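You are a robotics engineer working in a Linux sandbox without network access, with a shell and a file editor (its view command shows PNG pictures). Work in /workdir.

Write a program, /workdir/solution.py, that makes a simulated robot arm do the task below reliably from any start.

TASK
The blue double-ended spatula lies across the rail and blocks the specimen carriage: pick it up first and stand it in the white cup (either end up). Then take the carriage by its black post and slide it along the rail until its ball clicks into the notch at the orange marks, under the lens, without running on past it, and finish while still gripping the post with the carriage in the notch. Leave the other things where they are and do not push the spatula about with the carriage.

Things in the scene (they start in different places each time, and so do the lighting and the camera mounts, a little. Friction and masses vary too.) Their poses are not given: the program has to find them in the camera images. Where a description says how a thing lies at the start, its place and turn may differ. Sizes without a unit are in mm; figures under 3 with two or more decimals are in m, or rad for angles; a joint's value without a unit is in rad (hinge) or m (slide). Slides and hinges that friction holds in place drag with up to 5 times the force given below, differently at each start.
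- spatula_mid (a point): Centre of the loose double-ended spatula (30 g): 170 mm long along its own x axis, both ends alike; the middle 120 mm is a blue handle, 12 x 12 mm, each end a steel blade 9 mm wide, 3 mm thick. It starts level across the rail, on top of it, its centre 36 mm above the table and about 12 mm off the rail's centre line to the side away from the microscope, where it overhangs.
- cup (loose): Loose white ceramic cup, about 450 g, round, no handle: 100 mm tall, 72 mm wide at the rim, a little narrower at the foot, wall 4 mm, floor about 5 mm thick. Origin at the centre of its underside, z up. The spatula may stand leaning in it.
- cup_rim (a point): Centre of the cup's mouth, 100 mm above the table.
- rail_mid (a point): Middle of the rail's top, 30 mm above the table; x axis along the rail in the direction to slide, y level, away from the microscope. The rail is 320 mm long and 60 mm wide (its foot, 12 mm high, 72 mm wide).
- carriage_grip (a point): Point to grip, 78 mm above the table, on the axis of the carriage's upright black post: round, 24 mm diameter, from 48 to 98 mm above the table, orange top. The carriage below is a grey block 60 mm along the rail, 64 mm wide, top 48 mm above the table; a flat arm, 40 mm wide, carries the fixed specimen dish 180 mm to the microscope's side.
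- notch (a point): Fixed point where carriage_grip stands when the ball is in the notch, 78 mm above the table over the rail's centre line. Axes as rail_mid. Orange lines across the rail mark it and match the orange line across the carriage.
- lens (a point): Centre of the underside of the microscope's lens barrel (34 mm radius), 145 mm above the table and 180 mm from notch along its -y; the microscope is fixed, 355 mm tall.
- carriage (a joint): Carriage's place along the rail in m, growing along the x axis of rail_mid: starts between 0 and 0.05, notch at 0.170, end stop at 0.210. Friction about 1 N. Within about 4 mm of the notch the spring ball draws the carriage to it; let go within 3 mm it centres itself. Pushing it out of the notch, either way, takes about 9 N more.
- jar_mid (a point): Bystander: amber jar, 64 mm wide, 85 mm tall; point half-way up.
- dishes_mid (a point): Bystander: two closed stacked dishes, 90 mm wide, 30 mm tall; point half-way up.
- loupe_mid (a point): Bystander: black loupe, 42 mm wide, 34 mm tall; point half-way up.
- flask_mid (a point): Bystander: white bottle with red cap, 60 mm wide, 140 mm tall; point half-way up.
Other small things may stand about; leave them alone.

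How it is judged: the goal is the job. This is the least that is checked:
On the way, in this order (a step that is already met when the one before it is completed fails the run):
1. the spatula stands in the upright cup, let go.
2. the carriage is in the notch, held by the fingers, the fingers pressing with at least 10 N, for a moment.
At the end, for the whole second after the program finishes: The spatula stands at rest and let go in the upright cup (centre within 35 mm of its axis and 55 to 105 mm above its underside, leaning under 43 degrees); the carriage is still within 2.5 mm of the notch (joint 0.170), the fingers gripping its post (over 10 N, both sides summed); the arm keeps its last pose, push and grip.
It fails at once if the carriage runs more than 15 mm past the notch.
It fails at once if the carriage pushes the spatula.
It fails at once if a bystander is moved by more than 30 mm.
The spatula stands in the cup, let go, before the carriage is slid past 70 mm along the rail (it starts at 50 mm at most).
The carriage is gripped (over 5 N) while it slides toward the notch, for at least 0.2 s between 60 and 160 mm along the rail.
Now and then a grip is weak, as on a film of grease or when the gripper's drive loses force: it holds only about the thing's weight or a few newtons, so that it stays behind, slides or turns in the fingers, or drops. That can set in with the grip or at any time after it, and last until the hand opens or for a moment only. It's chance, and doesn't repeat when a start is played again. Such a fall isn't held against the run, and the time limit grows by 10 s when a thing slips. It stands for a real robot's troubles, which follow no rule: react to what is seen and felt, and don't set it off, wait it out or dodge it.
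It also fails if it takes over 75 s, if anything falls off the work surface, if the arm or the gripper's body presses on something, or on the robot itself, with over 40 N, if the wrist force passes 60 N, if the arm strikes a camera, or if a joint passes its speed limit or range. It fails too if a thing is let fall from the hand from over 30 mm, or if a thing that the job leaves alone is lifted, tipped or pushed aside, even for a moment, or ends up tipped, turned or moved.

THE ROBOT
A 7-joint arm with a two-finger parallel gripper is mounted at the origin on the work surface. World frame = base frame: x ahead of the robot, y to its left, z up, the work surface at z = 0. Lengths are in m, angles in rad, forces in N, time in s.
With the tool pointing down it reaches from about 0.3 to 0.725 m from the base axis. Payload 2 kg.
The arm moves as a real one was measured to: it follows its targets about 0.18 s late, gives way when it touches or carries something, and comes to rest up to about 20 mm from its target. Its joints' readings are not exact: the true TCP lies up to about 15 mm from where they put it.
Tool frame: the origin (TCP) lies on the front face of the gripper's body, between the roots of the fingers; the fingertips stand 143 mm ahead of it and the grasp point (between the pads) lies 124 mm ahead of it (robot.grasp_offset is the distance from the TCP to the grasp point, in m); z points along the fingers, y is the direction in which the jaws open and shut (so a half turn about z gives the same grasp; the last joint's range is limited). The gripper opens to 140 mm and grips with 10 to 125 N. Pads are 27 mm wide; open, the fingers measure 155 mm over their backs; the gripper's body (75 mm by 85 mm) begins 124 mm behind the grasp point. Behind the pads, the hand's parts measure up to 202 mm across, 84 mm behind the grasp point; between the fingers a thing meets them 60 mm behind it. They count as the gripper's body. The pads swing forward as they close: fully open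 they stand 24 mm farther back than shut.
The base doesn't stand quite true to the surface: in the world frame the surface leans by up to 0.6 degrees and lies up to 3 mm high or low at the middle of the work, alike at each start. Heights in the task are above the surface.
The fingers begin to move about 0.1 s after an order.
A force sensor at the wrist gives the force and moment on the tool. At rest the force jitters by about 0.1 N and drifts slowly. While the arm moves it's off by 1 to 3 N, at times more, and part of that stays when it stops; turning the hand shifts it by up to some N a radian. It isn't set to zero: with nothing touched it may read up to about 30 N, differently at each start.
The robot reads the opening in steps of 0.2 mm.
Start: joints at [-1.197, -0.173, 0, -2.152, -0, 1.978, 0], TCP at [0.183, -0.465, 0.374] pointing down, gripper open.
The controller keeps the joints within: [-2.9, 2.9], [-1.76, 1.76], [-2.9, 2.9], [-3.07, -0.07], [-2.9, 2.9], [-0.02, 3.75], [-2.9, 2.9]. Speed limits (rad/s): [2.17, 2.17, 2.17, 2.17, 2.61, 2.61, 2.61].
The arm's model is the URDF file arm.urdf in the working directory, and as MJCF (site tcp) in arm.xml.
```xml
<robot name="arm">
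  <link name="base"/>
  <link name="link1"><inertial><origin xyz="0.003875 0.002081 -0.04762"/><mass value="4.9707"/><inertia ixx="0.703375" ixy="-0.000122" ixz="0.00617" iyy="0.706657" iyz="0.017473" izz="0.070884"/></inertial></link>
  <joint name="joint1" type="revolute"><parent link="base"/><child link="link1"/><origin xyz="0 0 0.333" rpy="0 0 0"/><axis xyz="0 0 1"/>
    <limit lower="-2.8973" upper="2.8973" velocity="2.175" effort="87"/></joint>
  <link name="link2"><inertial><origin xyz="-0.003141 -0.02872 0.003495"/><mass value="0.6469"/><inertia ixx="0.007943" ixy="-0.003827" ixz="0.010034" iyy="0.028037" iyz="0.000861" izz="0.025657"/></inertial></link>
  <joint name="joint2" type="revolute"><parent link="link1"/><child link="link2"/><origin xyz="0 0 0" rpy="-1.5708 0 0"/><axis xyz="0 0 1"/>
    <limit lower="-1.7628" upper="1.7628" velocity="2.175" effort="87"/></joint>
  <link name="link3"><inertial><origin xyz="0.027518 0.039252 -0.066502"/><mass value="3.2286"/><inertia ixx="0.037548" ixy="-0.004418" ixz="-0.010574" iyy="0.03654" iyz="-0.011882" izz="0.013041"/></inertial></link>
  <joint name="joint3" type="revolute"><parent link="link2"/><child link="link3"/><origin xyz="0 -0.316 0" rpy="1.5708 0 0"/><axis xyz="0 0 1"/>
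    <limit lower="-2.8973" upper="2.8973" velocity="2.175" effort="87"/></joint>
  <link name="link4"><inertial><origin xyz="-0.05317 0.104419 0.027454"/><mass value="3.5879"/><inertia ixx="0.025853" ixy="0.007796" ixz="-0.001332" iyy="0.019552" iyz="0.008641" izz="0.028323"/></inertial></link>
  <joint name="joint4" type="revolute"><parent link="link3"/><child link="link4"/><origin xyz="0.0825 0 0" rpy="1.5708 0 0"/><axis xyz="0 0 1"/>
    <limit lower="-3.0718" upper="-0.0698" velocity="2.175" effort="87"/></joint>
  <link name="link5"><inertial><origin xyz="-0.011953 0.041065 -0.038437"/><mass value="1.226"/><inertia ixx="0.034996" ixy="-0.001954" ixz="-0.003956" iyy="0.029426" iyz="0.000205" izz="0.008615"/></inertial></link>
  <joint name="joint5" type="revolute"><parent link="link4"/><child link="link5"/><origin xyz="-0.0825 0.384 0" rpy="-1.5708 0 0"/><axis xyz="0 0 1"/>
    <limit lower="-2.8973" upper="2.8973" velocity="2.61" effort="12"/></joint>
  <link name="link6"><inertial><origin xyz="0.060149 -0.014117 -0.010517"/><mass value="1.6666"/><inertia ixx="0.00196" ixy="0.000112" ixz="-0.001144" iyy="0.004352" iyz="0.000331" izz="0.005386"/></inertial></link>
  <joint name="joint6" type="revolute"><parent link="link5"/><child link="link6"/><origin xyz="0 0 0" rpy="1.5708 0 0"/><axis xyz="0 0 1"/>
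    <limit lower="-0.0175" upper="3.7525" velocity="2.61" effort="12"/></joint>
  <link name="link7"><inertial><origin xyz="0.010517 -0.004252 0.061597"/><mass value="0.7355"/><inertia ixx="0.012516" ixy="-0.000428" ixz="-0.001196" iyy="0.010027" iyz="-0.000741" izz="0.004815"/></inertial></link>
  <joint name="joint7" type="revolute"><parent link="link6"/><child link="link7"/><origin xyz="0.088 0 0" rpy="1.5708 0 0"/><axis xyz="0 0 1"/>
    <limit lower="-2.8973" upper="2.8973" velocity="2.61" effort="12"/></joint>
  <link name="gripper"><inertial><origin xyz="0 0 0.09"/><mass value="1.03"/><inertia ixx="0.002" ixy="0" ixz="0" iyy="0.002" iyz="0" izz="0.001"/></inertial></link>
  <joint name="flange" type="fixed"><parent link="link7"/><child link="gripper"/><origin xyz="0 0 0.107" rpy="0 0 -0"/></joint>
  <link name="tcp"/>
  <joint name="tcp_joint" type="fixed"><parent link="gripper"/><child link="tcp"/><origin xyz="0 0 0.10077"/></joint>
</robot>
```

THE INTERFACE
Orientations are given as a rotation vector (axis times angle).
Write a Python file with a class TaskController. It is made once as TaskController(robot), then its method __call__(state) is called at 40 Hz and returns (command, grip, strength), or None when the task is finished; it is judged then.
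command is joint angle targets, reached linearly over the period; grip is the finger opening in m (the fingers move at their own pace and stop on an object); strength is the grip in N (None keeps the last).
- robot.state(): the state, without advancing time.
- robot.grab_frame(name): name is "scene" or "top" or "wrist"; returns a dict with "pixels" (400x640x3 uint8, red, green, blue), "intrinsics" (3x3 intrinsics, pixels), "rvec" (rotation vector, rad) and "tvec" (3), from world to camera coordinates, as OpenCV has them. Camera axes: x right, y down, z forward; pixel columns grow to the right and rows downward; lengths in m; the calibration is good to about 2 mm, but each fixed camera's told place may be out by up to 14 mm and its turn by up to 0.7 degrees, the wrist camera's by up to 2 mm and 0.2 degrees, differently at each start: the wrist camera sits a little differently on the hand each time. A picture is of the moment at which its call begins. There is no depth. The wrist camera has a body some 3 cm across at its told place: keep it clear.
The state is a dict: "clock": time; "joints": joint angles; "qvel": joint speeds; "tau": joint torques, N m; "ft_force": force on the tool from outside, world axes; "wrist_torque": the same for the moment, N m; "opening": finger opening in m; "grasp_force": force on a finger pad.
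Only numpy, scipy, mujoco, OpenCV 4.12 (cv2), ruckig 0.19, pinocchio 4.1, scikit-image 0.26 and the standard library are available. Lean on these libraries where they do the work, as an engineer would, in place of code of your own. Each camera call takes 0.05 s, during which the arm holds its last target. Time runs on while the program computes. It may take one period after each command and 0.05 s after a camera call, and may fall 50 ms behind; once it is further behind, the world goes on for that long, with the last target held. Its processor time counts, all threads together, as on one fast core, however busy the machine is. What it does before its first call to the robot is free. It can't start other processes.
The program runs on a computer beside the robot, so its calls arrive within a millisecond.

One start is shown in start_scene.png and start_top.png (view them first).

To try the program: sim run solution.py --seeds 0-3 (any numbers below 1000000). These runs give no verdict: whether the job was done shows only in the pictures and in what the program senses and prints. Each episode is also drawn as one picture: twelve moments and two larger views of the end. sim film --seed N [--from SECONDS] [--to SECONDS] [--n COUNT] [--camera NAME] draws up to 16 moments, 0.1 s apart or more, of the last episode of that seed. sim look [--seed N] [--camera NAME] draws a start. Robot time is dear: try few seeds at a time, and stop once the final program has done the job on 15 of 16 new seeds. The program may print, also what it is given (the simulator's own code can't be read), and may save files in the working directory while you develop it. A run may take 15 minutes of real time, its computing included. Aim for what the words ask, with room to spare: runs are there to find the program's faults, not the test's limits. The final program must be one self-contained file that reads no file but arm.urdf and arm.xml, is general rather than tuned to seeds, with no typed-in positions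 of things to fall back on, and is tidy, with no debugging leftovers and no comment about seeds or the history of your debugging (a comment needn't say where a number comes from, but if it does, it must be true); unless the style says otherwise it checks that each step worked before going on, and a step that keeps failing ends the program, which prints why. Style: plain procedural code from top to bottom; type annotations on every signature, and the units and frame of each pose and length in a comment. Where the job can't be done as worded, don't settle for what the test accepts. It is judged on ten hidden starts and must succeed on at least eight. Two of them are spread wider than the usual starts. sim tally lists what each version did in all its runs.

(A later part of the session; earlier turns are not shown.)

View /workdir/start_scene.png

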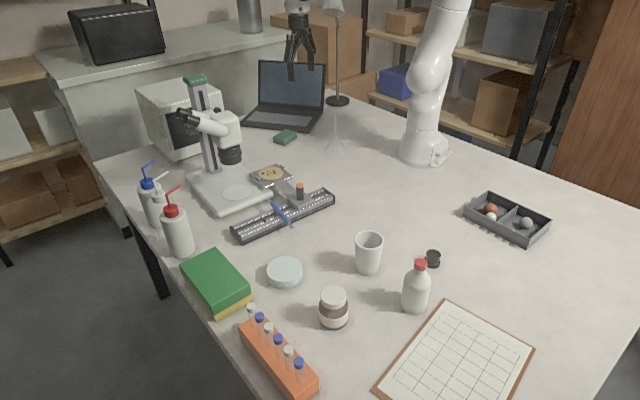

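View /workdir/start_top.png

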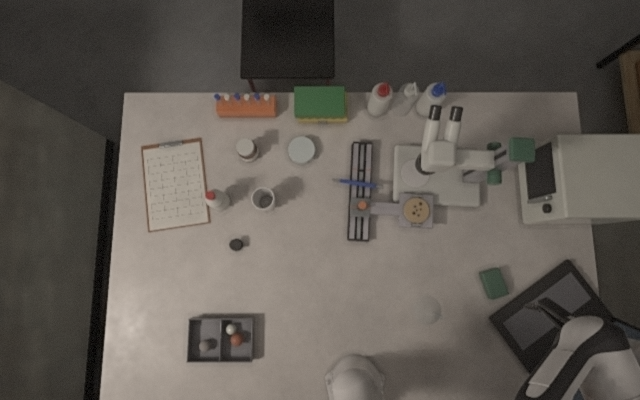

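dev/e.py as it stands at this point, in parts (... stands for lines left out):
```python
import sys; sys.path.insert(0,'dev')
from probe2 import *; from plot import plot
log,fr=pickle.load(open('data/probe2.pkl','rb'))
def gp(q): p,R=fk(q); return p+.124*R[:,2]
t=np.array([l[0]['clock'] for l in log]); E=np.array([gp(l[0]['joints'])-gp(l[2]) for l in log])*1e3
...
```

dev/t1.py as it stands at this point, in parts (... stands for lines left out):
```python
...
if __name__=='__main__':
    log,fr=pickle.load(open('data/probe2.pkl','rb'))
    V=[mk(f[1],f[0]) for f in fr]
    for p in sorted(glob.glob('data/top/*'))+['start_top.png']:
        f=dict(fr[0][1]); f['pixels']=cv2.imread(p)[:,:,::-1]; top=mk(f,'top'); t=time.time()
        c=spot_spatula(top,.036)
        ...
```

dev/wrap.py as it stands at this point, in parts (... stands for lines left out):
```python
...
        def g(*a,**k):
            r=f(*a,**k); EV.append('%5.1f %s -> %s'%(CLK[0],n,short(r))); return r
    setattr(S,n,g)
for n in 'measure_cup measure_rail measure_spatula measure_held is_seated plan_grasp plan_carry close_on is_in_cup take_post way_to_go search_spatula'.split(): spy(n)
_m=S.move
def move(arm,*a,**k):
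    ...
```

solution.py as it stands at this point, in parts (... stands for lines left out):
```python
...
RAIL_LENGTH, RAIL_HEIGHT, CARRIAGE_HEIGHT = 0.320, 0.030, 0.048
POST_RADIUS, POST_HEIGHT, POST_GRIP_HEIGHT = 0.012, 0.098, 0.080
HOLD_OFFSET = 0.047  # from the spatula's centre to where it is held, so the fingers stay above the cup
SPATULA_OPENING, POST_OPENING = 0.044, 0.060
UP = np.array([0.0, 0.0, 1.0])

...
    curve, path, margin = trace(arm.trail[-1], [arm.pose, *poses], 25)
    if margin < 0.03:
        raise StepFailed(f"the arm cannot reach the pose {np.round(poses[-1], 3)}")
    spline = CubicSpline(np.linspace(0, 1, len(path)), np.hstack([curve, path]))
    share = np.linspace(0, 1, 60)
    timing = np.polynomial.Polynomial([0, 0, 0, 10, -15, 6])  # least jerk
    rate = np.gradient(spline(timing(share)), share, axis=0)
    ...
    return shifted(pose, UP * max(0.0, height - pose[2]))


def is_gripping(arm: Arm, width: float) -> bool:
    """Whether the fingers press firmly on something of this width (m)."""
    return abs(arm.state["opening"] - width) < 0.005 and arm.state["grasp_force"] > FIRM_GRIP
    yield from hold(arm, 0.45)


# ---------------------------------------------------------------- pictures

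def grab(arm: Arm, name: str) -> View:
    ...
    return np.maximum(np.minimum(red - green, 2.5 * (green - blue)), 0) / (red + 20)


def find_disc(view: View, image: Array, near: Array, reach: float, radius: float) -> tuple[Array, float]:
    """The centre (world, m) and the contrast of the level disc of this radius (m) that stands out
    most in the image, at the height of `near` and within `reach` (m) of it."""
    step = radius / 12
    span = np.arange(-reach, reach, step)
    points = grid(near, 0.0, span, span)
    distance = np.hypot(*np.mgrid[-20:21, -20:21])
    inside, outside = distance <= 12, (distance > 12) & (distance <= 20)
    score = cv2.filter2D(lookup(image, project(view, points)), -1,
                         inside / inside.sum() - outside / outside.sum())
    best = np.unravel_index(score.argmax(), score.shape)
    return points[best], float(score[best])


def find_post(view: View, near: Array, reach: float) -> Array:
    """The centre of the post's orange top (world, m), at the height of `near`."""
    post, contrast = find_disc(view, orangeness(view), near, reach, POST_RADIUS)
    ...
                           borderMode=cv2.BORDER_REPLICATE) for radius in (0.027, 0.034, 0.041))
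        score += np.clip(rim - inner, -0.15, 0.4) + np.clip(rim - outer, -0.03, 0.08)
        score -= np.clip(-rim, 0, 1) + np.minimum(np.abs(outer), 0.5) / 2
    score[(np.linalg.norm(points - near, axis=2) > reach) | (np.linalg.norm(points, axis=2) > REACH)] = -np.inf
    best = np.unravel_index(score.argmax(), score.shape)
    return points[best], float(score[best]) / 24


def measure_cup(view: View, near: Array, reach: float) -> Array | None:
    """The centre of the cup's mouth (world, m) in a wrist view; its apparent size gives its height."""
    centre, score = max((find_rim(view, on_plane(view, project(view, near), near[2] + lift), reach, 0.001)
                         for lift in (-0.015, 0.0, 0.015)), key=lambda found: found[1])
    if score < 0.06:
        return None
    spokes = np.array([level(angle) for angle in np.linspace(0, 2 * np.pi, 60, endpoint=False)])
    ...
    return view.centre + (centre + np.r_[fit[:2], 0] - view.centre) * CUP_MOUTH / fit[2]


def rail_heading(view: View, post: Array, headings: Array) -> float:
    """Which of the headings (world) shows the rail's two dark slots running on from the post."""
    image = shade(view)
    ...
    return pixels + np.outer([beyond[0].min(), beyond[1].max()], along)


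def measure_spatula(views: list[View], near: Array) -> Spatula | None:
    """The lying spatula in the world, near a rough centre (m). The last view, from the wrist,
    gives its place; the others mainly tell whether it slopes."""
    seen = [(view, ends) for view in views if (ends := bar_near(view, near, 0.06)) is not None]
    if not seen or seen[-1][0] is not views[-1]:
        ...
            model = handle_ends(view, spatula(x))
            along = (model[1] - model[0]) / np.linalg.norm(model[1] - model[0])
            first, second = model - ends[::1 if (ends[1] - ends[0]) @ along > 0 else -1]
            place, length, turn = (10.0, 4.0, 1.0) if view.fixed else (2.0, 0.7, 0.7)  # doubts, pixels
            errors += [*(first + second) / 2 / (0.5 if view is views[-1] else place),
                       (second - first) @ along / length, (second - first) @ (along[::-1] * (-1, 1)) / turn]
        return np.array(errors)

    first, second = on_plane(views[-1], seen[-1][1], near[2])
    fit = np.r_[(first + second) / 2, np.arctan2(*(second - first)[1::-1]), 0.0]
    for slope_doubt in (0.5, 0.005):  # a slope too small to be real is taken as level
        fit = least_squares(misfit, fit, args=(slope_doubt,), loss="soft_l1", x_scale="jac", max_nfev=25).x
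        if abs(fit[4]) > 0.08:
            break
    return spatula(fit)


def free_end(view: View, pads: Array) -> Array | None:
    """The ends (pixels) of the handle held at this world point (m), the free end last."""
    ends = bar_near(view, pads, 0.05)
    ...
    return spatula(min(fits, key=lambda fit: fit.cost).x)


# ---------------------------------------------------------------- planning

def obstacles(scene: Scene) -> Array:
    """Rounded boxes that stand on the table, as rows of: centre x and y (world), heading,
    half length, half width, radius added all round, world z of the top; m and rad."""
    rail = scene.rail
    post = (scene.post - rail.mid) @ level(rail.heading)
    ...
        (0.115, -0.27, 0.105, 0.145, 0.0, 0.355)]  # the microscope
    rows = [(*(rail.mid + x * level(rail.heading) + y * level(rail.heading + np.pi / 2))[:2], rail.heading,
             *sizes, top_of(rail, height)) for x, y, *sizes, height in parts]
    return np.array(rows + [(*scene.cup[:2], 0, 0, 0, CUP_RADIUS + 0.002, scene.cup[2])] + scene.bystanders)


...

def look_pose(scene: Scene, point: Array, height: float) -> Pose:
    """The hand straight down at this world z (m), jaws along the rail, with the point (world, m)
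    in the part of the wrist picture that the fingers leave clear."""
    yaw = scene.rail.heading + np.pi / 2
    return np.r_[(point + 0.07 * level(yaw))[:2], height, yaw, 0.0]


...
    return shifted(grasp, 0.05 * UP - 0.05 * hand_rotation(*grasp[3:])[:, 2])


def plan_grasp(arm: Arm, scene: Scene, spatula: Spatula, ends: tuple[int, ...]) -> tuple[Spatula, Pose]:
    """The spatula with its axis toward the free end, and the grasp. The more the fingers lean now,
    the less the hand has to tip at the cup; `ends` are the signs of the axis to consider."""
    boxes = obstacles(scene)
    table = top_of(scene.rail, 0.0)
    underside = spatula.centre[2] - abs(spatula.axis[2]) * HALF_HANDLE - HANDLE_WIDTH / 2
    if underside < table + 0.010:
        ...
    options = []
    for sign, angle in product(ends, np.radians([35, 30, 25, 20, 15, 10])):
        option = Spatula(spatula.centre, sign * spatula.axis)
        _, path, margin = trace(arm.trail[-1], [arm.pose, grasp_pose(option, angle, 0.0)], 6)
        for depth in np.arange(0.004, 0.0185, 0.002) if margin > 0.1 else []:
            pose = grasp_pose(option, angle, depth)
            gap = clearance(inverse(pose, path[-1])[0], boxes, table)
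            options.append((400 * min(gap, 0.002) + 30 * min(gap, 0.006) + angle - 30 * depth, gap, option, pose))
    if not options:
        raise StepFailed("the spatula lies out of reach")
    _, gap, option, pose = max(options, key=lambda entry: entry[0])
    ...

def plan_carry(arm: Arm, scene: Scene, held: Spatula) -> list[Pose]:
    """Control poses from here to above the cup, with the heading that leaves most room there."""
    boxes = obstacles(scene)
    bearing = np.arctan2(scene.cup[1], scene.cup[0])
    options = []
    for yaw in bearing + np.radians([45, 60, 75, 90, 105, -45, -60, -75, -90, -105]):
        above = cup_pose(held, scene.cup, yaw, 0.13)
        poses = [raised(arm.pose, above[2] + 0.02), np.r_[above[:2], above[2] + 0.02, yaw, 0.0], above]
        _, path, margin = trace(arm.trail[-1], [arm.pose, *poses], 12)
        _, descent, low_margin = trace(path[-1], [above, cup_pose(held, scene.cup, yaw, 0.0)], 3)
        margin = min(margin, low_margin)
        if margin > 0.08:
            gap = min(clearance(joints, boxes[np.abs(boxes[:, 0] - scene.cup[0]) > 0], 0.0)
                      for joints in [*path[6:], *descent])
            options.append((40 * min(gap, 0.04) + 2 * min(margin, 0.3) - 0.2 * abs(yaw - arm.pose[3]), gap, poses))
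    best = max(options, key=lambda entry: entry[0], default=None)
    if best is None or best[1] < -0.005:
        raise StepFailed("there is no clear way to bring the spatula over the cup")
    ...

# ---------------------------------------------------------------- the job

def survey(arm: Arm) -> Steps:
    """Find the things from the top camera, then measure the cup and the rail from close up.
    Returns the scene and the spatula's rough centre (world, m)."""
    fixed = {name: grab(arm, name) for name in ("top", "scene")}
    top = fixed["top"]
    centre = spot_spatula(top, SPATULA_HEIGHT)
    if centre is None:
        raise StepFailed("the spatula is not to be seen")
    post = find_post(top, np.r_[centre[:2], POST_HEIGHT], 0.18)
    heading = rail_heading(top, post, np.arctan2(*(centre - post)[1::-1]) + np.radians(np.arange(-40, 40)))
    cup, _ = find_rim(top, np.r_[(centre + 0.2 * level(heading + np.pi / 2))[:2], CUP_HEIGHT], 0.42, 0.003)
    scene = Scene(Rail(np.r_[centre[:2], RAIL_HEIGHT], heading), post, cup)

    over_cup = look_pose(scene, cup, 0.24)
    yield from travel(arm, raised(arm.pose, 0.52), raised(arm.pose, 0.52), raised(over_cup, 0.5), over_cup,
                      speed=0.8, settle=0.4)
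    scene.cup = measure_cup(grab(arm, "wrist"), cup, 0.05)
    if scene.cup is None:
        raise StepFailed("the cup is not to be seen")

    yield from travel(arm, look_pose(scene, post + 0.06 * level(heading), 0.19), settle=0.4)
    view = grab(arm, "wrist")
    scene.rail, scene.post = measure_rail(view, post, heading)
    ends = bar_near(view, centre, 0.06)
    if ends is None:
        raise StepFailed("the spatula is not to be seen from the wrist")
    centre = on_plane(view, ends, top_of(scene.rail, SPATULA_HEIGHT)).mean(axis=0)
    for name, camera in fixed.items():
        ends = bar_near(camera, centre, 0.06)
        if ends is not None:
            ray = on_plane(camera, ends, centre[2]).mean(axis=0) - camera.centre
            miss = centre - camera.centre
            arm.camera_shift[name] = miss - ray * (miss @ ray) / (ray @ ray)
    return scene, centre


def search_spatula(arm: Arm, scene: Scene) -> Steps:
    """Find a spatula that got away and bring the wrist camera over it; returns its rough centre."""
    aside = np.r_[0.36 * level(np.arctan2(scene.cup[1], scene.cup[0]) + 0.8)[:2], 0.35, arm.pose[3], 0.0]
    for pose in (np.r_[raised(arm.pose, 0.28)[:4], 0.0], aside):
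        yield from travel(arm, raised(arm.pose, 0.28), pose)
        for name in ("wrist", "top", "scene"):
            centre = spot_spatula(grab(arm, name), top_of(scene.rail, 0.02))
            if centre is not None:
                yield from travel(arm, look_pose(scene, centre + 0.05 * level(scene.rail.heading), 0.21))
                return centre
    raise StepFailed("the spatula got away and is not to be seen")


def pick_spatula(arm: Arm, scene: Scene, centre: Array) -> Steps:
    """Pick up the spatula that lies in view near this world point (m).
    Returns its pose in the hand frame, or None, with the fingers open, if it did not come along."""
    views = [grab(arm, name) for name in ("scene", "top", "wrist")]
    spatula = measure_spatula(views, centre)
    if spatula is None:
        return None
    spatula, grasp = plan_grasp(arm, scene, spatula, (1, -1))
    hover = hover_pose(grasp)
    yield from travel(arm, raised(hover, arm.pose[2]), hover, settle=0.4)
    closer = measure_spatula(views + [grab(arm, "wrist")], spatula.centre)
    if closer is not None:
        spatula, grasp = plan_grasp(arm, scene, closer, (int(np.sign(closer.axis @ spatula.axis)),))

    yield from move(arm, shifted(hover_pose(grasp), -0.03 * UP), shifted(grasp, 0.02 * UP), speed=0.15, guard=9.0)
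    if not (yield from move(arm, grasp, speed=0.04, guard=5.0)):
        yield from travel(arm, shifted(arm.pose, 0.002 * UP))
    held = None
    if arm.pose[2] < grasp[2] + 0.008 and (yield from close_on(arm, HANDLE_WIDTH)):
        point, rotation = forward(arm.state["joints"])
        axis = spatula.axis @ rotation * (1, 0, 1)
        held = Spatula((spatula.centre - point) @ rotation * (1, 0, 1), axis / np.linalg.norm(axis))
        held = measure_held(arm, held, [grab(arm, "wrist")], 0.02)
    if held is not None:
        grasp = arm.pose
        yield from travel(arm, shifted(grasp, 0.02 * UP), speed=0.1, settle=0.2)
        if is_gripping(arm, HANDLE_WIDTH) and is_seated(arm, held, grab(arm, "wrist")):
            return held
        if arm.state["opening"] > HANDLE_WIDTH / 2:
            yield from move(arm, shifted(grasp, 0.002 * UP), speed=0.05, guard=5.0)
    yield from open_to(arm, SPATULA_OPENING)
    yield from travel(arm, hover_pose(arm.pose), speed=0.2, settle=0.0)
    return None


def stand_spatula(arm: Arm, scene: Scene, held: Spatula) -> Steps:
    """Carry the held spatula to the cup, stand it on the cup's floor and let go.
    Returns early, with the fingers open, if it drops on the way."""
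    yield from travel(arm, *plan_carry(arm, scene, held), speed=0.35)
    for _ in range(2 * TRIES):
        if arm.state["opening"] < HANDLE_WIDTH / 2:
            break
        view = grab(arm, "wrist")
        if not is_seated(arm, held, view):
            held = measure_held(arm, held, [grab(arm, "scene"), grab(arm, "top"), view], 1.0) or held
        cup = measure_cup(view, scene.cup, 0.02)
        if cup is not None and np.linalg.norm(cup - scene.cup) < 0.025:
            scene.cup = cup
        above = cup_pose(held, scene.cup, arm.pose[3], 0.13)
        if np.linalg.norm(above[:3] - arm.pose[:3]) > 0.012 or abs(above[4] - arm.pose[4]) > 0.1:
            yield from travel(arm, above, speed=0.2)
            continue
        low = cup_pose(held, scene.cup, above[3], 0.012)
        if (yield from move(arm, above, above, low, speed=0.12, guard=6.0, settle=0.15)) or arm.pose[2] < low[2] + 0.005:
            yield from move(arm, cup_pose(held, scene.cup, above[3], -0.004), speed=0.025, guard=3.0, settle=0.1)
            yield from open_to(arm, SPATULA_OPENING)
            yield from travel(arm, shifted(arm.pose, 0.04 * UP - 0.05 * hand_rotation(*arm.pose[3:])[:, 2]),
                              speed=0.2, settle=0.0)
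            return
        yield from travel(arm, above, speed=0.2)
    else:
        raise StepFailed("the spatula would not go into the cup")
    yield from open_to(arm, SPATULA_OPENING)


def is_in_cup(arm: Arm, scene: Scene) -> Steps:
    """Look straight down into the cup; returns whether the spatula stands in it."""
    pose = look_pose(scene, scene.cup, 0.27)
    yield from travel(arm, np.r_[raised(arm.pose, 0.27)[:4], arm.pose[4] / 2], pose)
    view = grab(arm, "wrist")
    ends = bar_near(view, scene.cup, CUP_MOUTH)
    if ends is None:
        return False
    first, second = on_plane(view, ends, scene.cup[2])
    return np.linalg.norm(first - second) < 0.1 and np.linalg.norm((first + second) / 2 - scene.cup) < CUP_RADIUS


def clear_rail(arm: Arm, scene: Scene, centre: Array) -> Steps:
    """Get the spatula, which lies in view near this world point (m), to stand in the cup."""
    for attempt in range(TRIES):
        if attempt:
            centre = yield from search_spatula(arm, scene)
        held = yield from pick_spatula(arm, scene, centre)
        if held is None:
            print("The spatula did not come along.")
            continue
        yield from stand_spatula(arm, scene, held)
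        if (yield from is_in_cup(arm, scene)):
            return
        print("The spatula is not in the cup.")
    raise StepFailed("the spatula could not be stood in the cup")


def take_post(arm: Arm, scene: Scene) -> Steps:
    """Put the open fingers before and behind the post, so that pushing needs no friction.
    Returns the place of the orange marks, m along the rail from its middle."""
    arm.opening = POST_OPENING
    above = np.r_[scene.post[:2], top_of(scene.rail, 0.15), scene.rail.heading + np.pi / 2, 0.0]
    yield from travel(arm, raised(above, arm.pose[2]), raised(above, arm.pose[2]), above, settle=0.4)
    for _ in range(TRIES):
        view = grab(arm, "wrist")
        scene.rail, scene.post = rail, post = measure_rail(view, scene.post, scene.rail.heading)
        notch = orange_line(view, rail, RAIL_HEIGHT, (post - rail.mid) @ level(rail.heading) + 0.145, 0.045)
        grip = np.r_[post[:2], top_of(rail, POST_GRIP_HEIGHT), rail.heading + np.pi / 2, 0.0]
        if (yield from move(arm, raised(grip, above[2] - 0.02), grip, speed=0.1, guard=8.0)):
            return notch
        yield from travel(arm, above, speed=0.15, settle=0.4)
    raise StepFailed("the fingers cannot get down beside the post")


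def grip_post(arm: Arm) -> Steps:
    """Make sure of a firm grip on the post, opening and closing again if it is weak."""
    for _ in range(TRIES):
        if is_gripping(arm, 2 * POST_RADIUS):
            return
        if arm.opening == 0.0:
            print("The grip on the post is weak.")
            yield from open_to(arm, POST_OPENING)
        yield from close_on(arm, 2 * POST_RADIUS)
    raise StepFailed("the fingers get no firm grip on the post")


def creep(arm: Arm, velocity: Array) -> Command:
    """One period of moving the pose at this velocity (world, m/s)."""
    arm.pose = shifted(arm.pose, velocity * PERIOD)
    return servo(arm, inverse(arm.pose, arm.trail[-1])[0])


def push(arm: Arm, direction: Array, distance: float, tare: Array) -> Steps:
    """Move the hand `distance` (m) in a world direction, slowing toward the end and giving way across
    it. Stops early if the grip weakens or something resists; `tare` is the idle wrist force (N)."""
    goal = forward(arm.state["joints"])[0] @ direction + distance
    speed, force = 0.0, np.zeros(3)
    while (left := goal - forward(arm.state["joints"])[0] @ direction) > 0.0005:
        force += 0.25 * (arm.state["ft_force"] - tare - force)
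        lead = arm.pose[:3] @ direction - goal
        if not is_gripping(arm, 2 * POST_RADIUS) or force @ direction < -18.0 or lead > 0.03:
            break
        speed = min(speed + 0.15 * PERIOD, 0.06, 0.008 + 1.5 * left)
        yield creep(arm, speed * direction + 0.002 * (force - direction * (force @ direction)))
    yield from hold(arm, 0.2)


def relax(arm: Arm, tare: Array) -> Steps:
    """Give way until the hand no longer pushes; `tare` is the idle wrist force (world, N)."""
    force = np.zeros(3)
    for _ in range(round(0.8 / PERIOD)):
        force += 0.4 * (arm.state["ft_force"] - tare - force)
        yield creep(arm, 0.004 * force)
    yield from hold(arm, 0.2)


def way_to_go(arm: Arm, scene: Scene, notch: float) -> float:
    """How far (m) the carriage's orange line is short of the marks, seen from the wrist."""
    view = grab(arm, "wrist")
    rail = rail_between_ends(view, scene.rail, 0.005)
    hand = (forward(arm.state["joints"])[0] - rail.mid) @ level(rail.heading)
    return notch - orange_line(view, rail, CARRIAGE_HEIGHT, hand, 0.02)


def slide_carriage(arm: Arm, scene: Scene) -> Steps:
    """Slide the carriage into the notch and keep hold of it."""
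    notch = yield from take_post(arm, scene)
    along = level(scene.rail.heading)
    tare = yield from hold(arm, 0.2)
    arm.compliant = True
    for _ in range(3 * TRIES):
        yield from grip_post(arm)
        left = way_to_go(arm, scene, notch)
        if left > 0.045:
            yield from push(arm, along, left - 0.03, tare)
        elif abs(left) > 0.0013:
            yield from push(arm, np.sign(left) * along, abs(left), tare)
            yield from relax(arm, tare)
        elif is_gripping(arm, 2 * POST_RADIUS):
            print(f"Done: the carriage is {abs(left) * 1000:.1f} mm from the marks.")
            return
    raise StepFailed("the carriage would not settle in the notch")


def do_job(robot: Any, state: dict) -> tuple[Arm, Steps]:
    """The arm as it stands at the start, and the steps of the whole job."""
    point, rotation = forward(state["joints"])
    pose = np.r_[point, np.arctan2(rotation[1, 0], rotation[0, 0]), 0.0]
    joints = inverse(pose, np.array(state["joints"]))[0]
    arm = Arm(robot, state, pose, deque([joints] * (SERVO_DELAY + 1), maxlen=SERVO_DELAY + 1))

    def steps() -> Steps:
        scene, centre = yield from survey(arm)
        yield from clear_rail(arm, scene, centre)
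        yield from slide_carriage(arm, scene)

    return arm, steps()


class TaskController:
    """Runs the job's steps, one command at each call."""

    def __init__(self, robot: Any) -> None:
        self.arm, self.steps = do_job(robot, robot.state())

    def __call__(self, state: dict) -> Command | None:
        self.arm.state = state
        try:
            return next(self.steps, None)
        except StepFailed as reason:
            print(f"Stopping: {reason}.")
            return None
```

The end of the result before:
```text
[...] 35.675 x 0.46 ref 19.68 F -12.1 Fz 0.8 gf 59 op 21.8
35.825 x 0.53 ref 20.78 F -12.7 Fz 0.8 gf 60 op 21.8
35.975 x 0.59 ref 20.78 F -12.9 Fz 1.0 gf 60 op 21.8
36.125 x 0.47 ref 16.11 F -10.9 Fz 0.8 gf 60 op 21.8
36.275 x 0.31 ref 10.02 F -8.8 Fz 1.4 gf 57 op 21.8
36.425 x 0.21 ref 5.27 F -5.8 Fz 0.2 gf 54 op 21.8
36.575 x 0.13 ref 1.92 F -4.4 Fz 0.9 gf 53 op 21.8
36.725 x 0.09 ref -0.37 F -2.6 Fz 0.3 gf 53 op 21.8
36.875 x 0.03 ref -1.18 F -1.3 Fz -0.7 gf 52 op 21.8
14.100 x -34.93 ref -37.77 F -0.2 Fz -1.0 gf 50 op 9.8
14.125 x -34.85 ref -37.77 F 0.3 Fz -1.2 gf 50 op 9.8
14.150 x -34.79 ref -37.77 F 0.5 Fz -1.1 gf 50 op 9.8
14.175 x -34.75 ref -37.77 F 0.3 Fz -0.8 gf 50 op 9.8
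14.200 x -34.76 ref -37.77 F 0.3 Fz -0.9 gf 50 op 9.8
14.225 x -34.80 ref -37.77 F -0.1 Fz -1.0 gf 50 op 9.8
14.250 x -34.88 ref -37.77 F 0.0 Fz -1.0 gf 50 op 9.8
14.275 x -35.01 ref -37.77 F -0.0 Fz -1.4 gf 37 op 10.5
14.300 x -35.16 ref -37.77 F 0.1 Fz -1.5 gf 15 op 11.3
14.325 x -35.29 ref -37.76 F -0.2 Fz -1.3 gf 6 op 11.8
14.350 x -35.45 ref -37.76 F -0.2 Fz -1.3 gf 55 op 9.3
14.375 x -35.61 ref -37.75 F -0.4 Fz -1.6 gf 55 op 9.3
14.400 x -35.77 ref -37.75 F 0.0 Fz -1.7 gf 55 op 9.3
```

```bash
cd /workdir; python - <<'E'
s=open('solution.py').read()
def rep(a,b):
    global s
    assert s.count(a)==1,(s.count(a),a); s=s.replace(a,b)
def between(a,b,new):
    global s
    i=s.index(a); j=s.index(b,i) if b else len(s); s=s[:i]+new+s[j:]

rep('''    spline = CubicSpline(np.linspace(0, 1, len(path)), np.hstack([curve, path]))
''','''    effort = np.hypot(np.linalg.norm(np.diff(curve[:, :3], axis=0), axis=1) / speed,
                      np.linalg.norm(np.diff(path, axis=0), axis=1) / (2 * JOINT_SPEED))
    progress = np.r_[0, np.cumsum(effort + 0.2 * effort.mean() + 1e-9)]
    spline = CubicSpline(progress / progress[-1], np.hstack([curve, path]))
''')
between('def is_gripping','# ---------------------------------------------------------------- pictures','''def is_empty(arm: Arm) -> bool:
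    """Whether the fingers have shut on nothing."""
    return arm.state["opening"] < 0.004


def is_gripping(arm: Arm, width: float) -> bool:
    """Whether the fingers press firmly on something of this width (m); the pads give by about 2 mm."""
    return abs(arm.state["opening"] + 0.002 - width) < 0.005 and arm.state["grasp_force"] > FIRM_GRIP


def open_to(arm: Arm, opening: float) -> Steps:
    """Open the fingers to this width (m)."""
    arm.opening = opening
    yield from hold(arm, 0.4)


def grip(arm: Arm, width: float) -> Steps:
    """Get a firm grip on the thing of this width (m) between the fingers, opening and closing again
    if the grip is weak. Returns whether that worked."""
    for _ in range(TRIES):
        if is_gripping(arm, width) or is_empty(arm):
            break
        if arm.opening == 0.0:
            print("The grip is weak: gripping again.")
            yield from open_to(arm, width + 0.02)
        arm.opening = 0.0
        yield from hold(arm, 0.5)
    return is_gripping(arm, width)


''')
rep('''    best = np.unravel_index(score.argmax(), score.shape)
    return points[best], float(score[best])


def find_post''','''    return best_spot(points, score, near, reach)


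def find_post''')
rep('''def find_disc(''','''def best_spot(points: Array, score: Array, near: Array, reach: float) -> tuple[Array, float]:
    """The grid point (world, m) that scores highest within `reach` (m) of `near`, and its score."""
    allowed = (np.linalg.norm(points - near, axis=2) < reach) & (np.linalg.norm(points[..., :2], axis=2) < REACH)
    score = np.where(allowed, score, -np.inf)
    best = np.unravel_index(score.argmax(), score.shape)
    return points[best], float(score[best])


def find_disc(''')
rep("    span = np.arange(-reach, reach, step)\n","    span = np.arange(-reach - 2 * radius, reach + 2 * radius, step)\n")
between("    score[(np.linalg.norm(points - near","def measure_cup","    return best_spot(points, score / 24, near, reach)\n\n\n")
rep("    if score < 0.06:","    if score < 0.12:")
rep('''def rail_heading(''','''def find_bystanders(top: View, side: View, rail: Rail) -> list[tuple]:
    """The bystanders on the cup's side of the rail, each found by its colour, as obstacle rows."""
    red, green, blue = cv2.split(top.pixels)
    kinds = [  # view and image, height and radius of the patch looked for, the thing's radius and height; m
        (top, (red - green - 2 * np.abs(green - blue)) / (red + 20), 0.135, 0.014, 0.030, 0.140),  # bottle
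        (side, np.minimum(orangeness(side), 0.1), 0.045, 0.035, 0.032, 0.085),  # jar
        (top, np.clip((np.minimum(green, blue) - red) / (red + 20), -0.02, 0.05), 0.030, 0.045, 0.045, 0.030),  # dishes
        (top, -shade(top), 0.034, 0.021, 0.021, 0.034)]  # loupe
    middle = rail.mid + 0.34 * level(rail.heading + np.pi / 2)
    rows = []
    for view, image, patch_height, patch_radius, radius, height in kinds:
        spot, contrast = find_disc(view, image, np.r_[middle[:2], top_of(rail, patch_height)], 0.28, patch_radius)
        if contrast > 0.01:
            rows.append((*spot[:2], 0.0, 0.0, 0.0, radius + 0.008, top_of(rail, height)))
    return rows


def rail_heading(''')
rep('''def measure_spatula(views: list[View], near: Array) -> Spatula | None:
    """The lying spatula in the world, near a rough centre (m). The last view, from the wrist,
    gives its place; the others mainly tell whether it slopes."""''','''def measure_spatula(views: list[View], near: Array, table: float) -> Spatula | None:
    """The lying spatula in the world, near a rough centre (m) and above the table (world z, m).
    The last view, from the wrist, gives its place; the others mainly tell whether it slopes."""''')
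rep("(10.0, 4.0, 1.0) if view.fixed","(4.0, 4.0, 1.0) if view.fixed")
rep("on_plane(views[-1], seen[-1][1], near[2])","on_plane(views[-1], seen[-1][1], max(near[2], table + 0.01))\n    lowest = np.array([-np.inf, -np.inf, table, -np.inf, -np.inf])")
rep('''        fit = least_squares(misfit, fit, args=(slope_doubt,), loss="soft_l1", x_scale="jac", max_nfev=25).x''','''        fit = least_squares(misfit, fit, args=(slope_doubt,), bounds=(lowest, np.inf), loss="soft_l1",
                            x_scale="jac", max_nfev=25).x''')
between('def free_end','# ---------------------------------------------------------------- planning','''def held_bar(arm: Arm, view: View) -> Array | None:
    """The ends (pixels) of what shows of the handle in the fingers, the free end last."""
    point, _ = forward(arm.state["joints"])
    ends = bar_near(view, point, 0.05)
    if ends is None:
        return None
    return ends[np.argsort(np.linalg.norm(ends - project(view, point), axis=1))]


def in_world(arm: Arm, held: Spatula) -> Spatula:
    """A held spatula's pose in the world."""
    point, rotation = forward(arm.state["joints"])
    return Spatula(point + rotation @ held.centre, rotation @ held.axis)


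def is_seated(arm: Arm, held: Spatula, view: View) -> bool:
    """Whether a wrist view shows the handle's free end where this pose in the hand puts it."""
    ends = held_bar(arm, view)
    return ends is not None and np.linalg.norm(ends[1] - handle_ends(view, in_world(arm, held))[1]) < 5.0


def measure_held(arm: Arm, held: Spatula, views: list[View], turn_doubt: float) -> Spatula | None:
    """The spatula in the hand frame, after it may have slid between the pads and turned by about
    `turn_doubt` (rad) from its last known pose there."""
    seen = [(view, ends) for view in views if (ends := held_bar(arm, view)) is not None]
    if not seen:
        return None
    angle = np.arctan2(held.axis[2], -held.axis[0])
    overhang = held.centre @ held.axis
    pivot = held.centre - overhang * held.axis

    def spatula(x: Array) -> Spatula:
        turn, along, across, sideways = x
        axis = np.array([-np.cos(angle + turn), 0.0, np.sin(angle + turn)])
        return Spatula(pivot + (overhang + along) * axis + (axis[2] * across, sideways, -axis[0] * across), axis)

    def misfit(x: Array) -> Array:
        errors = list(x / (turn_doubt, 0.010, 0.003, 0.002))
        for view, ends in seen:
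            model = handle_ends(view, in_world(arm, spatula(x)))
            along = (model[1] - model[0]) / np.linalg.norm(model[1] - model[0])
            place, turn = (3.0, 1.0) if view.fixed else (1.0, 5.0)  # doubts, pixels
            errors += [*(model[1] - ends[1]) / place, (ends[1] - ends[0]) @ (along[::-1] * (-1, 1)) / turn]
        return np.array(errors)

    fits = [least_squares(misfit, [turn, 0, 0, 0], loss="soft_l1", x_scale="jac", max_nfev=20)
            for turn in (0.0, turn_doubt)]
    return spatula(min(fits, key=lambda fit: fit.cost).x)


''')
rep('''world z of the top; m and rad."""''','''world z of the top; m and rad. The cup is last."""''')
rep("rows + [(*scene.cup[:2], 0, 0, 0, CUP_RADIUS + 0.002, scene.cup[2])] + scene.bystanders)","rows + scene.bystanders + [(*scene.cup[:2], 0, 0, 0, CUP_RADIUS + 0.002, scene.cup[2])])")
rep('''    in the part of the wrist picture that the fingers leave clear."""
    yaw = scene.rail.heading + np.pi / 2
    return np.r_[(point + 0.07 * level(yaw))[:2], height, yaw, 0.0]''','''    in the part of the wrist picture that the fingers leave clear, but never over the microscope."""
    yaw = scene.rail.heading + np.pi / 2
    aside = max(0.07, (scene.rail.mid - point) @ level(yaw))
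    return np.r_[(point + aside * level(yaw))[:2], height, yaw, 0.0]''')
rep('''def plan_grasp(''','''def way_to(start: Pose, goal: Pose) -> list[Pose]:
    """Control poses to the goal that do the travelling and turning up high and upright."""
    height = max(start[2], goal[2] + 0.02)
    return [raised(start, height), np.r_[goal[:2], height, goal[3], 0.0], goal]


def plan_grasp(''')
between('''        _, path, margin = trace(arm.trail[-1], [arm.pose, grasp_pose''','''    if not options:''','''        hover = hover_pose(grasp_pose(option, angle, 0.0))
        _, path, margin = trace(arm.trail[-1], [arm.pose, *way_to(arm.pose, hover)], 8)
        if margin < 0.1:
            continue
        on_the_way = min(clearance(joints, boxes, table) for joints in path[1:])
        for depth in np.arange(0.004, 0.0185, 0.002):
            pose = grasp_pose(option, angle, depth)
            _, (*_, joints), margin = trace(path[-1], [hover, pose], 2)
            gap = min(clearance(joints, boxes, table), on_the_way - 0.005)
            if margin > 0.1:
                merit = 400 * min(gap, 0.002) + 30 * min(gap, 0.006) + angle - 30 * depth
                options.append((merit, gap, option, pose))
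''')
rep('''    boxes = obstacles(scene)
    bearing = np.arctan2(scene.cup[1]''','''    boxes = obstacles(scene)[:-1]
    bearing = np.arctan2(scene.cup[1]''')
rep("poses = [raised(arm.pose, above[2] + 0.02), np.r_[above[:2], above[2] + 0.02, yaw, 0.0], above]","poses = way_to(arm.pose, above)")
between("            gap = min(clearance(joints, boxes[np.abs","    best = max(","""            gap = min(clearance(joints, boxes, top_of(scene.rail, 0.0)) for joints in [*path[4:], *descent])
            merit = 40 * min(gap, 0.04) + 2 * min(margin, 0.3) - 0.2 * abs(yaw - arm.pose[3])
            options.append((merit, gap, poses))
""")
rep("cup_pose(held, scene.cup, yaw, 0.13)","cup_pose(held, scene.cup, yaw, TIP_ABOVE_CUP)")
rep("SPATULA_OPENING, POST_OPENING =","TIP_ABOVE_CUP = 0.125  # above the cup's floor, where the aim is checked\nSPATULA_OPENING, POST_OPENING =")
between('def survey(',None,'''def survey(arm: Arm) -> Steps:
    """Find the things from the top camera, then measure the cup and the rail from close up.
    Returns the scene and the spatula's rough centre (world, m)."""
    top, side = grab(arm, "top"), grab(arm, "scene")
    centre = spot_spatula(top, SPATULA_HEIGHT)
    if centre is None:
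        raise StepFailed("the spatula is not to be seen")
    post = find_post(top, np.r_[centre[:2], POST_HEIGHT], 0.18)
    heading = rail_heading(top, post, np.arctan2(*(centre - post)[1::-1]) + np.radians(np.arange(-40, 40)))
    cup, _ = find_rim(top, np.r_[(centre + 0.25 * level(heading + np.pi / 2))[:2], CUP_HEIGHT], 0.45, 0.003)
    scene = Scene(Rail(np.r_[centre[:2], RAIL_HEIGHT], heading), post, cup)

    over_cup = look_pose(scene, cup, 0.24)
    high = np.r_[0.8 * arm.pose[:2], 0.55, arm.pose[3:]]  # clears the microscope
    yield from travel(arm, high, raised(over_cup, 0.5), over_cup, speed=0.7, settle=0.4)
    scene.cup = measure_cup(grab(arm, "wrist"), cup, 0.06)
    if scene.cup is None:
        raise StepFailed("the cup is not to be seen")

    yield from travel(arm, look_pose(scene, post + 0.06 * level(heading), 0.19), settle=0.4)
    view = grab(arm, "wrist")
    scene.rail, scene.post = measure_rail(view, post, heading)
    ends = bar_near(view, centre, 0.06)
    if ends is None:
        raise StepFailed("the spatula is not to be seen from the wrist")
    centre = on_plane(view, ends, top_of(scene.rail, SPATULA_HEIGHT)).mean(axis=0)

    # Shift each fixed camera sideways so that it sees the spatula where the wrist camera does.
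    for name, camera in (("top", top), ("scene", side)):
        ends = bar_near(camera, centre, 0.06)
        if ends is not None:
            ray, wanted = on_plane(camera, ends, centre[2]).mean(axis=0) - camera.centre, centre - camera.centre
            arm.camera_shift[name] = wanted - ray * (wanted @ ray) / (ray @ ray)
            camera.centre += arm.camera_shift[name]
    scene.bystanders = find_bystanders(top, side, scene.rail)
    return scene, centre


def search_spatula(arm: Arm, scene: Scene) -> Steps:
    """Find a spatula that got away and bring the wrist camera over it. Returns its rough centre
    (world, m). If the arm hides it, the hand goes up, and then aside."""
    overhead = np.r_[arm.pose[:2], 0.33, arm.pose[3], 0.0]
    aside = np.r_[0.38 * level(np.arctan2(scene.cup[1], scene.cup[0]) + 0.8)[:2], 0.35, arm.pose[3], 0.0]
    for pose in (None, overhead, aside):
        if pose is not None:
            yield from travel(arm, *way_to(arm.pose, pose))
        for name in ("top", "wrist", "scene"):
            centre = spot_spatula(grab(arm, name), top_of(scene.rail, 0.02))
            if centre is not None:
                look = look_pose(scene, centre - 0.05 * level(scene.rail.heading), 0.21)
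                yield from travel(arm, *way_to(arm.pose, look), settle=0.4)
                return centre
    raise StepFailed("the spatula got away and is not to be seen")


def reach_spatula(arm: Arm, scene: Scene, centre: Array) -> Steps:
    """Put the open fingers round the spatula that lies in view near this world point (m).
    Returns its pose in the world, or None if the fingers did not get there."""
    table = top_of(scene.rail, 0.0)
    views = [grab(arm, name) for name in ("scene", "top", "wrist")]
    spatula = measure_spatula(views, centre, table)
    if spatula is None:
        return None
    spatula, grasp = plan_grasp(arm, scene, spatula, (1, -1))
    yield from travel(arm, *way_to(arm.pose, hover_pose(grasp)), settle=0.4)
    closer = measure_spatula(views + [grab(arm, "wrist")], spatula.centre, table)
    if closer is not None:
        spatula, grasp = plan_grasp(arm, scene, closer, (int(np.sign(closer.axis @ spatula.axis)),))

    near = shifted(grasp, 0.015 * UP)
    if not (yield from move(arm, hover_pose(grasp), near, speed=0.15, guard=8.0, settle=0.15)):
        return None
    if not (yield from move(arm, grasp, speed=0.04, guard=5.0)):
        yield from travel(arm, shifted(arm.pose, 0.002 * UP))
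    return spatula if arm.pose[2] < grasp[2] + 0.009 else None


def lift_spatula(arm: Arm, spatula: Spatula) -> Steps:
    """Grip the spatula (world) and lift it a little. Returns its pose in the hand frame, or None,
    having put it down again, if it does not come along as it should."""
    if not (yield from grip(arm, HANDLE_WIDTH)):
        return None
    point, rotation = forward(arm.state["joints"])
    axis = spatula.axis @ rotation * (1, 0, 1)
    held = Spatula((spatula.centre - point) @ rotation * (1, 0, 1), axis / np.linalg.norm(axis))
    held = measure_held(arm, held, [grab(arm, "wrist")], 0.02)
    if held is None:
        return None
    grasp = arm.pose
    yield from travel(arm, shifted(grasp, 0.02 * UP), speed=0.1, settle=0.2)
    if is_gripping(arm, HANDLE_WIDTH) and is_seated(arm, held, grab(arm, "wrist")):
        return held
    if not is_empty(arm):
        yield from move(arm, shifted(grasp, 0.002 * UP), speed=0.05, guard=5.0)
    return None


def enters_cup(arm: Arm, cup: Array) -> bool:
    """False if the wrist camera shows the held handle passing outside the cup's mouth (world, m)."""
    view = grab(arm, "wrist")
    ends = held_bar(arm, view)
    if ends is None:
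        return True
    offset = on_plane(view, ends[1], cup[2]) - cup
    return np.linalg.norm(offset) < CUP_RADIUS + 0.006 and offset @ level(arm.pose[3]) < CUP_MOUTH


def stand_spatula(arm: Arm, scene: Scene, held: Spatula) -> Steps:
    """Carry the held spatula (hand frame) to the cup and lower it onto the cup's floor, aiming anew
    whenever it has shifted in the fingers. Returns early if it drops."""
    yield from travel(arm, *plan_carry(arm, scene, held), speed=0.35)
    for _ in range(2 * TRIES):
        if is_empty(arm):
            return
        view = grab(arm, "wrist")
        cup = measure_cup(view, scene.cup, 0.02)
        if cup is not None and np.linalg.norm(cup - scene.cup) < 0.025:
            scene.cup = cup
        if not is_seated(arm, held, view):
            print("The spatula has shifted in the fingers: aiming anew.")
            held = measure_held(arm, held, [grab(arm, "scene"), grab(arm, "top"), view], 1.0) or held
        above, low, floor = (cup_pose(held, scene.cup, arm.pose[3], height)
                             for height in (TIP_ABOVE_CUP, 0.012, -0.005))
        if np.linalg.norm(above[:3] - arm.pose[:3]) < 0.015 and abs(above[4] - arm.pose[4]) < 0.1:
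            yield from move(arm, above, above, low, speed=0.13, guard=6.0, settle=0.15)
            if arm.pose[2] < low[2] + 0.008 and enters_cup(arm, scene.cup):
                if arm.pose[2] < low[2] + 0.001:
                    yield from move(arm, floor, speed=0.03, guard=3.0, settle=0.1)
                return
        yield from travel(arm, above, speed=0.2)
    raise StepFailed("the spatula would not go into the cup")


def is_in_cup(arm: Arm, scene: Scene) -> Steps:
    """Look straight down into the cup; returns whether the spatula stands in it."""
    yield from travel(arm, raised(arm.pose, 0.27), look_pose(scene, scene.cup, 0.27))
    view = grab(arm, "wrist")
    ends = bar_near(view, scene.cup, CUP_MOUTH)
    if ends is None:
        return False
    first, second = on_plane(view, ends, scene.cup[2])
    return np.linalg.norm(first - second) < 0.1 and np.linalg.norm((first + second) / 2 - scene.cup) < CUP_RADIUS


def clear_rail(arm: Arm, scene: Scene, centre: Array) -> Steps:
    """Get the spatula, which lies in view near this world point (m), to stand in the cup."""
    for attempt in range(TRIES):
        if attempt:
            centre = yield from search_spatula(arm, scene)
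        spatula = yield from reach_spatula(arm, scene, centre)
        held = None if spatula is None else (yield from lift_spatula(arm, spatula))
        if held is not None:
            yield from stand_spatula(arm, scene, held)
        yield from open_to(arm, SPATULA_OPENING)
        yield from travel(arm, hover_pose(arm.pose), speed=0.2, settle=0.1)
        if held is not None and (yield from is_in_cup(arm, scene)):
            return
        print("The spatula did not come along." if held is None else "The spatula is not in the cup.")
    raise StepFailed("the spatula could not be stood in the cup")


def reach_post(arm: Arm, scene: Scene) -> Steps:
    """Put the open fingers before and behind the post, so that pushing needs no friction.
    Returns the place of the orange marks, m along the rail from its middle."""
    arm.opening = POST_OPENING
    above = np.r_[scene.post[:2], top_of(scene.rail, 0.15), scene.rail.heading + np.pi / 2, 0.0]
    yield from travel(arm, raised(above, arm.pose[2]), raised(above, arm.pose[2]), above, settle=0.4)
    for _ in range(TRIES):
        view = grab(arm, "wrist")
        scene.rail, scene.post = rail, post = measure_rail(view, scene.post, scene.rail.heading)
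        notch = orange_line(view, rail, RAIL_HEIGHT, (post - rail.mid) @ level(rail.heading) + 0.145, 0.045)
        grasp = np.r_[post[:2], top_of(rail, POST_GRIP_HEIGHT), rail.heading + np.pi / 2, 0.0]
        if (yield from move(arm, raised(grasp, above[2] - 0.02), grasp, speed=0.12, guard=8.0)):
            return notch
        yield from travel(arm, above, speed=0.15, settle=0.4)
    raise StepFailed("the fingers cannot get down beside the post")


def creep(arm: Arm, velocity: Array) -> Command:
    """One period of moving the pose at this velocity (world, m/s)."""
    arm.pose = shifted(arm.pose, velocity * PERIOD)
    return servo(arm, inverse(arm.pose, arm.trail[-1])[0])


def push(arm: Arm, direction: Array, distance: float, tare: Array) -> Steps:
    """Move the hand nearly `distance` (m) in a world direction, slowing toward the end and giving way
    across it; `tare` is the idle wrist force (world, N). Stops as soon as the notch catches the
    carriage, well before the push could lift the ball out again, or if the grip weakens."""
    places = [forward(arm.state["joints"])[0] @ direction]  # m along the direction
    goal = places[0] + distance
    speed, force, limit = 0.0, np.zeros(3), 8.0
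    while (left := goal - places[-1]) > 0.0012 and is_gripping(arm, 2 * POST_RADIUS):
        force += 0.25 * (arm.state["ft_force"] - tare - force)
        drag = -force @ direction
        if left > 0.008:
            limit = np.clip(drag + 2.5, 8.0, 15.0)
        caught = left < 0.008 and places[-1] - places[0] > 0.001 and places[-1] - places[-6:][0] < 0.0002
        if caught or drag > limit or arm.pose[:3] @ direction - places[-1] > 0.035:
            break
        speed = min(speed + 0.15 * PERIOD, 0.06, 0.008 + 1.5 * left)
        yield creep(arm, speed * direction + 0.002 * (force + drag * direction))
        places.append(forward(arm.state["joints"])[0] @ direction)
    yield from hold(arm, 0.2)


def relax(arm: Arm, tare: Array) -> Steps:
    """Give way until the hand no longer pushes; `tare` is the idle wrist force (world, N)."""
    force = np.zeros(3)
    for _ in range(round(0.8 / PERIOD)):
        force += 0.4 * (arm.state["ft_force"] - tare - force)
        yield creep(arm, 0.004 * force)
    yield from hold(arm, 0.2)


def way_to_go(arm: Arm, scene: Scene, notch: float) -> float:
    """How far (m) the carriage's orange line is short of the marks, which are at `notch`
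    (m along the rail from its middle), as the wrist camera sees it."""
    view = grab(arm, "wrist")
    rail = rail_between_ends(view, scene.rail, 0.005)
    hand = (forward(arm.state["joints"])[0] - rail.mid) @ level(rail.heading)
    return notch - orange_line(view, rail, CARRIAGE_HEIGHT, hand, 0.02)


def slide_carriage(arm: Arm, scene: Scene) -> Steps:
    """Slide the carriage into the notch and keep hold of it."""
    notch = yield from reach_post(arm, scene)
    along = level(scene.rail.heading)
    tare = yield from hold(arm, 0.2)
    arm.compliant = True
    for _ in range(3 * TRIES):
        if not (yield from grip(arm, 2 * POST_RADIUS)):
            raise StepFailed("the fingers get no firm grip on the post")
        left = way_to_go(arm, scene, notch)
        if left > 0.045:  # stop short and look again
            yield from push(arm, along, left - 0.03, tare)
        elif abs(left) > 0.0018:
            yield from push(arm, np.sign(left) * along, abs(left), tare)
            yield from relax(arm, tare)
        else:
            yield from hold(arm, 0.1)
            if is_gripping(arm, 2 * POST_RADIUS):
                print(f"Done: the carriage is held {abs(left) * 1000:.1f} mm from the marks.")
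                return
    raise StepFailed("the carriage would not settle in the notch")


def do_job(arm: Arm) -> Steps:
    """The whole job."""
    scene, centre = yield from survey(arm)
    yield from clear_rail(arm, scene, centre)
    yield from slide_carriage(arm, scene)


class TaskController:
    """Runs the job's steps, one command at each call."""

    def __init__(self, robot: Any) -> None:
        state = robot.state()
        point, rotation = forward(state["joints"])
        pose = np.r_[point, np.arctan2(rotation[1, 0], rotation[0, 0]), 0.0]
        joints, _ = inverse(pose, np.array(state["joints"]))
        self.arm = Arm(robot, state, pose, deque([joints] * (SERVO_DELAY + 1), maxlen=SERVO_DELAY + 1))
        self.steps = do_job(self.arm)

    def __call__(self, state: dict) -> Command | None:
        self.arm.state = state
        try:
            return next(self.steps, None)
        except StepFailed as reason:
            print(f"Stopping: {reason}.")
            return None
''')
open('solution.py','w').write(s)
E
sed -i "s/close_on is_in_cup take_post way_to_go search_spatula/enters_cup is_in_cup reach_post way_to_go search_spatula find_bystanders/" dev/wrap.py
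cat > dev/t3.py <<'E'
# offline planner check on the layouts seen in the top pictures, plus perturbed ones
import sys; sys.path.insert(0,'dev')
from t1 import *
log,fr=pickle.load(open('data/probe2.pkl','rb'))
side=mk(fr[1][1],'scene'); rng=np.random.default_rng(0); ims=[]
q0=np.array([-1.197,-.173,0,-2.152,0,1.978,0]); 
def go(arm,*poses):
    c,p,m=trace(arm.trail[-1],[arm.pose,*poses],25); arm.pose=c[-1]; arm.trail.append(p[-1]); return p,m
for k,p in enumerate(sorted(glob.glob('data/top/*'))*3):
    f=dict(fr[0][1]); f['pixels']=cv2.imread(p)[:,:,::-1]; top=mk(f,'top')
    c=spot_spatula(top,.036); post=find_post(top,np.r_[c[:2],.098],.18)
    h=rail_heading(top,post,np.arctan2(*(c-post)[1::-1])+np.radians(np.arange(-40,40)))
    cup,s=find_rim(top,np.r_[(c+.25*level(h+np.pi/2))[:2],.1],.45,.003)
    L=level(h+np.pi/2); mid=c-.012*L-.025*level(h); mid[2]=.03
    sc=Scene(Rail(mid,h),post,cup); sc.bystanders=find_bystanders(top,side,sc.rail)
    if k<40:
        im=cv2.convertScaleAbs(f['pixels'][:,:,::-1],alpha=1.4)
        for b in sc.bystanders: cv2.circle(im,project(top,np.r_[b[:2],b[-1]]).astype(int),int(b[-2]*310),(0,255,255))
        ims.append(im[70:290,170:490])
    sc.bystanders=[b for b in sc.bystanders if abs(b[-1]-.085)>.001]
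    if k>=40:
        while 1:
            cup=np.r_[(c+L*rng.uniform(.09,.2 if k<80 else .45)+level(h)*rng.uniform(-.27,.12))[:2],.1]
            d=cup-c; d[2]=0
            if np.linalg.norm(d-L*np.clip(d@L,0,.085))>.045 and all(np.linalg.norm(cup[:2]-b[:2])>.04+b[-2] for b in sc.bystanders) and .33<np.hypot(*cup[:2])<.73: break
        sc.cup=cup
    pt,R=forward(q0); arm=Arm(None,{},np.r_[pt,-1.197,0],deque([q0],maxlen=5)); B=obstacles(sc); out=[]
    def rec(name,poses,B=B):
        p,m=go(arm,*poses); out.append('%s %.2f/%3.0f'%(name,m,1e3*min(clearance(q,B,0) for q in p))); return p
    try:
        oc=look_pose(sc,cup,.24); rec('cup',[np.r_[.8*arm.pose[:2],.55,arm.pose[3:]],raised(oc,.5),oc]); rec('rail',[look_pose(sc,post+.06*level(h),.19)])
        t=time.time();sp,g=plan_grasp(arm,sc,Spatula(c,L),(1,-1)); t=time.time()-t
        rec('hov',way_to(arm.pose,hover_pose(g))); rec('gr',[g]); R=hand_rotation(*g[3:]); held=Spatula((sp.centre-g[:3])@R,sp.axis@R)
        go(arm,shifted(g,.02*UP)); P=plan_carry(arm,sc,held); p=rec('carry',P)
        tipgap=9
        for q in p:
            arm.state={'joints':q}; w=in_world(arm,held); tip=w.centre+.085*w.axis
            for b in [B[-1],B[3],*sc.bystanders]: tipgap=min(tipgap,np.hypot(max(0,np.linalg.norm(tip[:2]-b[:2])-b[5]),max(0,tip[2]-b[6])))
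        rec('ins',[cup_pose(held,cup,arm.pose[3],-.005)]); rec('back',[hover_pose(arm.pose)]);rec('look',[raised(arm.pose,.27),look_pose(sc,cup,.27)])
        ab=np.r_[post[:2],.15,h+np.pi/2,0]; rec('post',[raised(ab,.27)]*2+[ab]); rec('notch',[np.r_[(mid+.07*level(h))[:2],.08,h+np.pi/2,0]],B[7:])
        print(k,'cup(%4.0f,%3.0f)'%((cup-c)@level(h)*1e3,(cup-mid)@L*1e3),'b%2.0f d%.0f hd%4.0f tip%3.0f'%(-np.degrees(g[4]),(held.centre-.047*held.axis)[2]*1e3,np.degrees(P[-1][3]-np.arctan2(cup[1],cup[0])),tipgap*1e3),*out,'%.2fs'%t)
    except StepFailed as e: print(k,'FAIL',e,'cup(%4.0f,%3.0f)'%((cup-c)@level(h)*1e3,(cup-mid)@L*1e3),cup,out)
cv2.imwrite('m.png',np.vstack([np.hstack(ims[i*5:i*5+5]) for i in range(6)]))
E
python dev/t3.py
```

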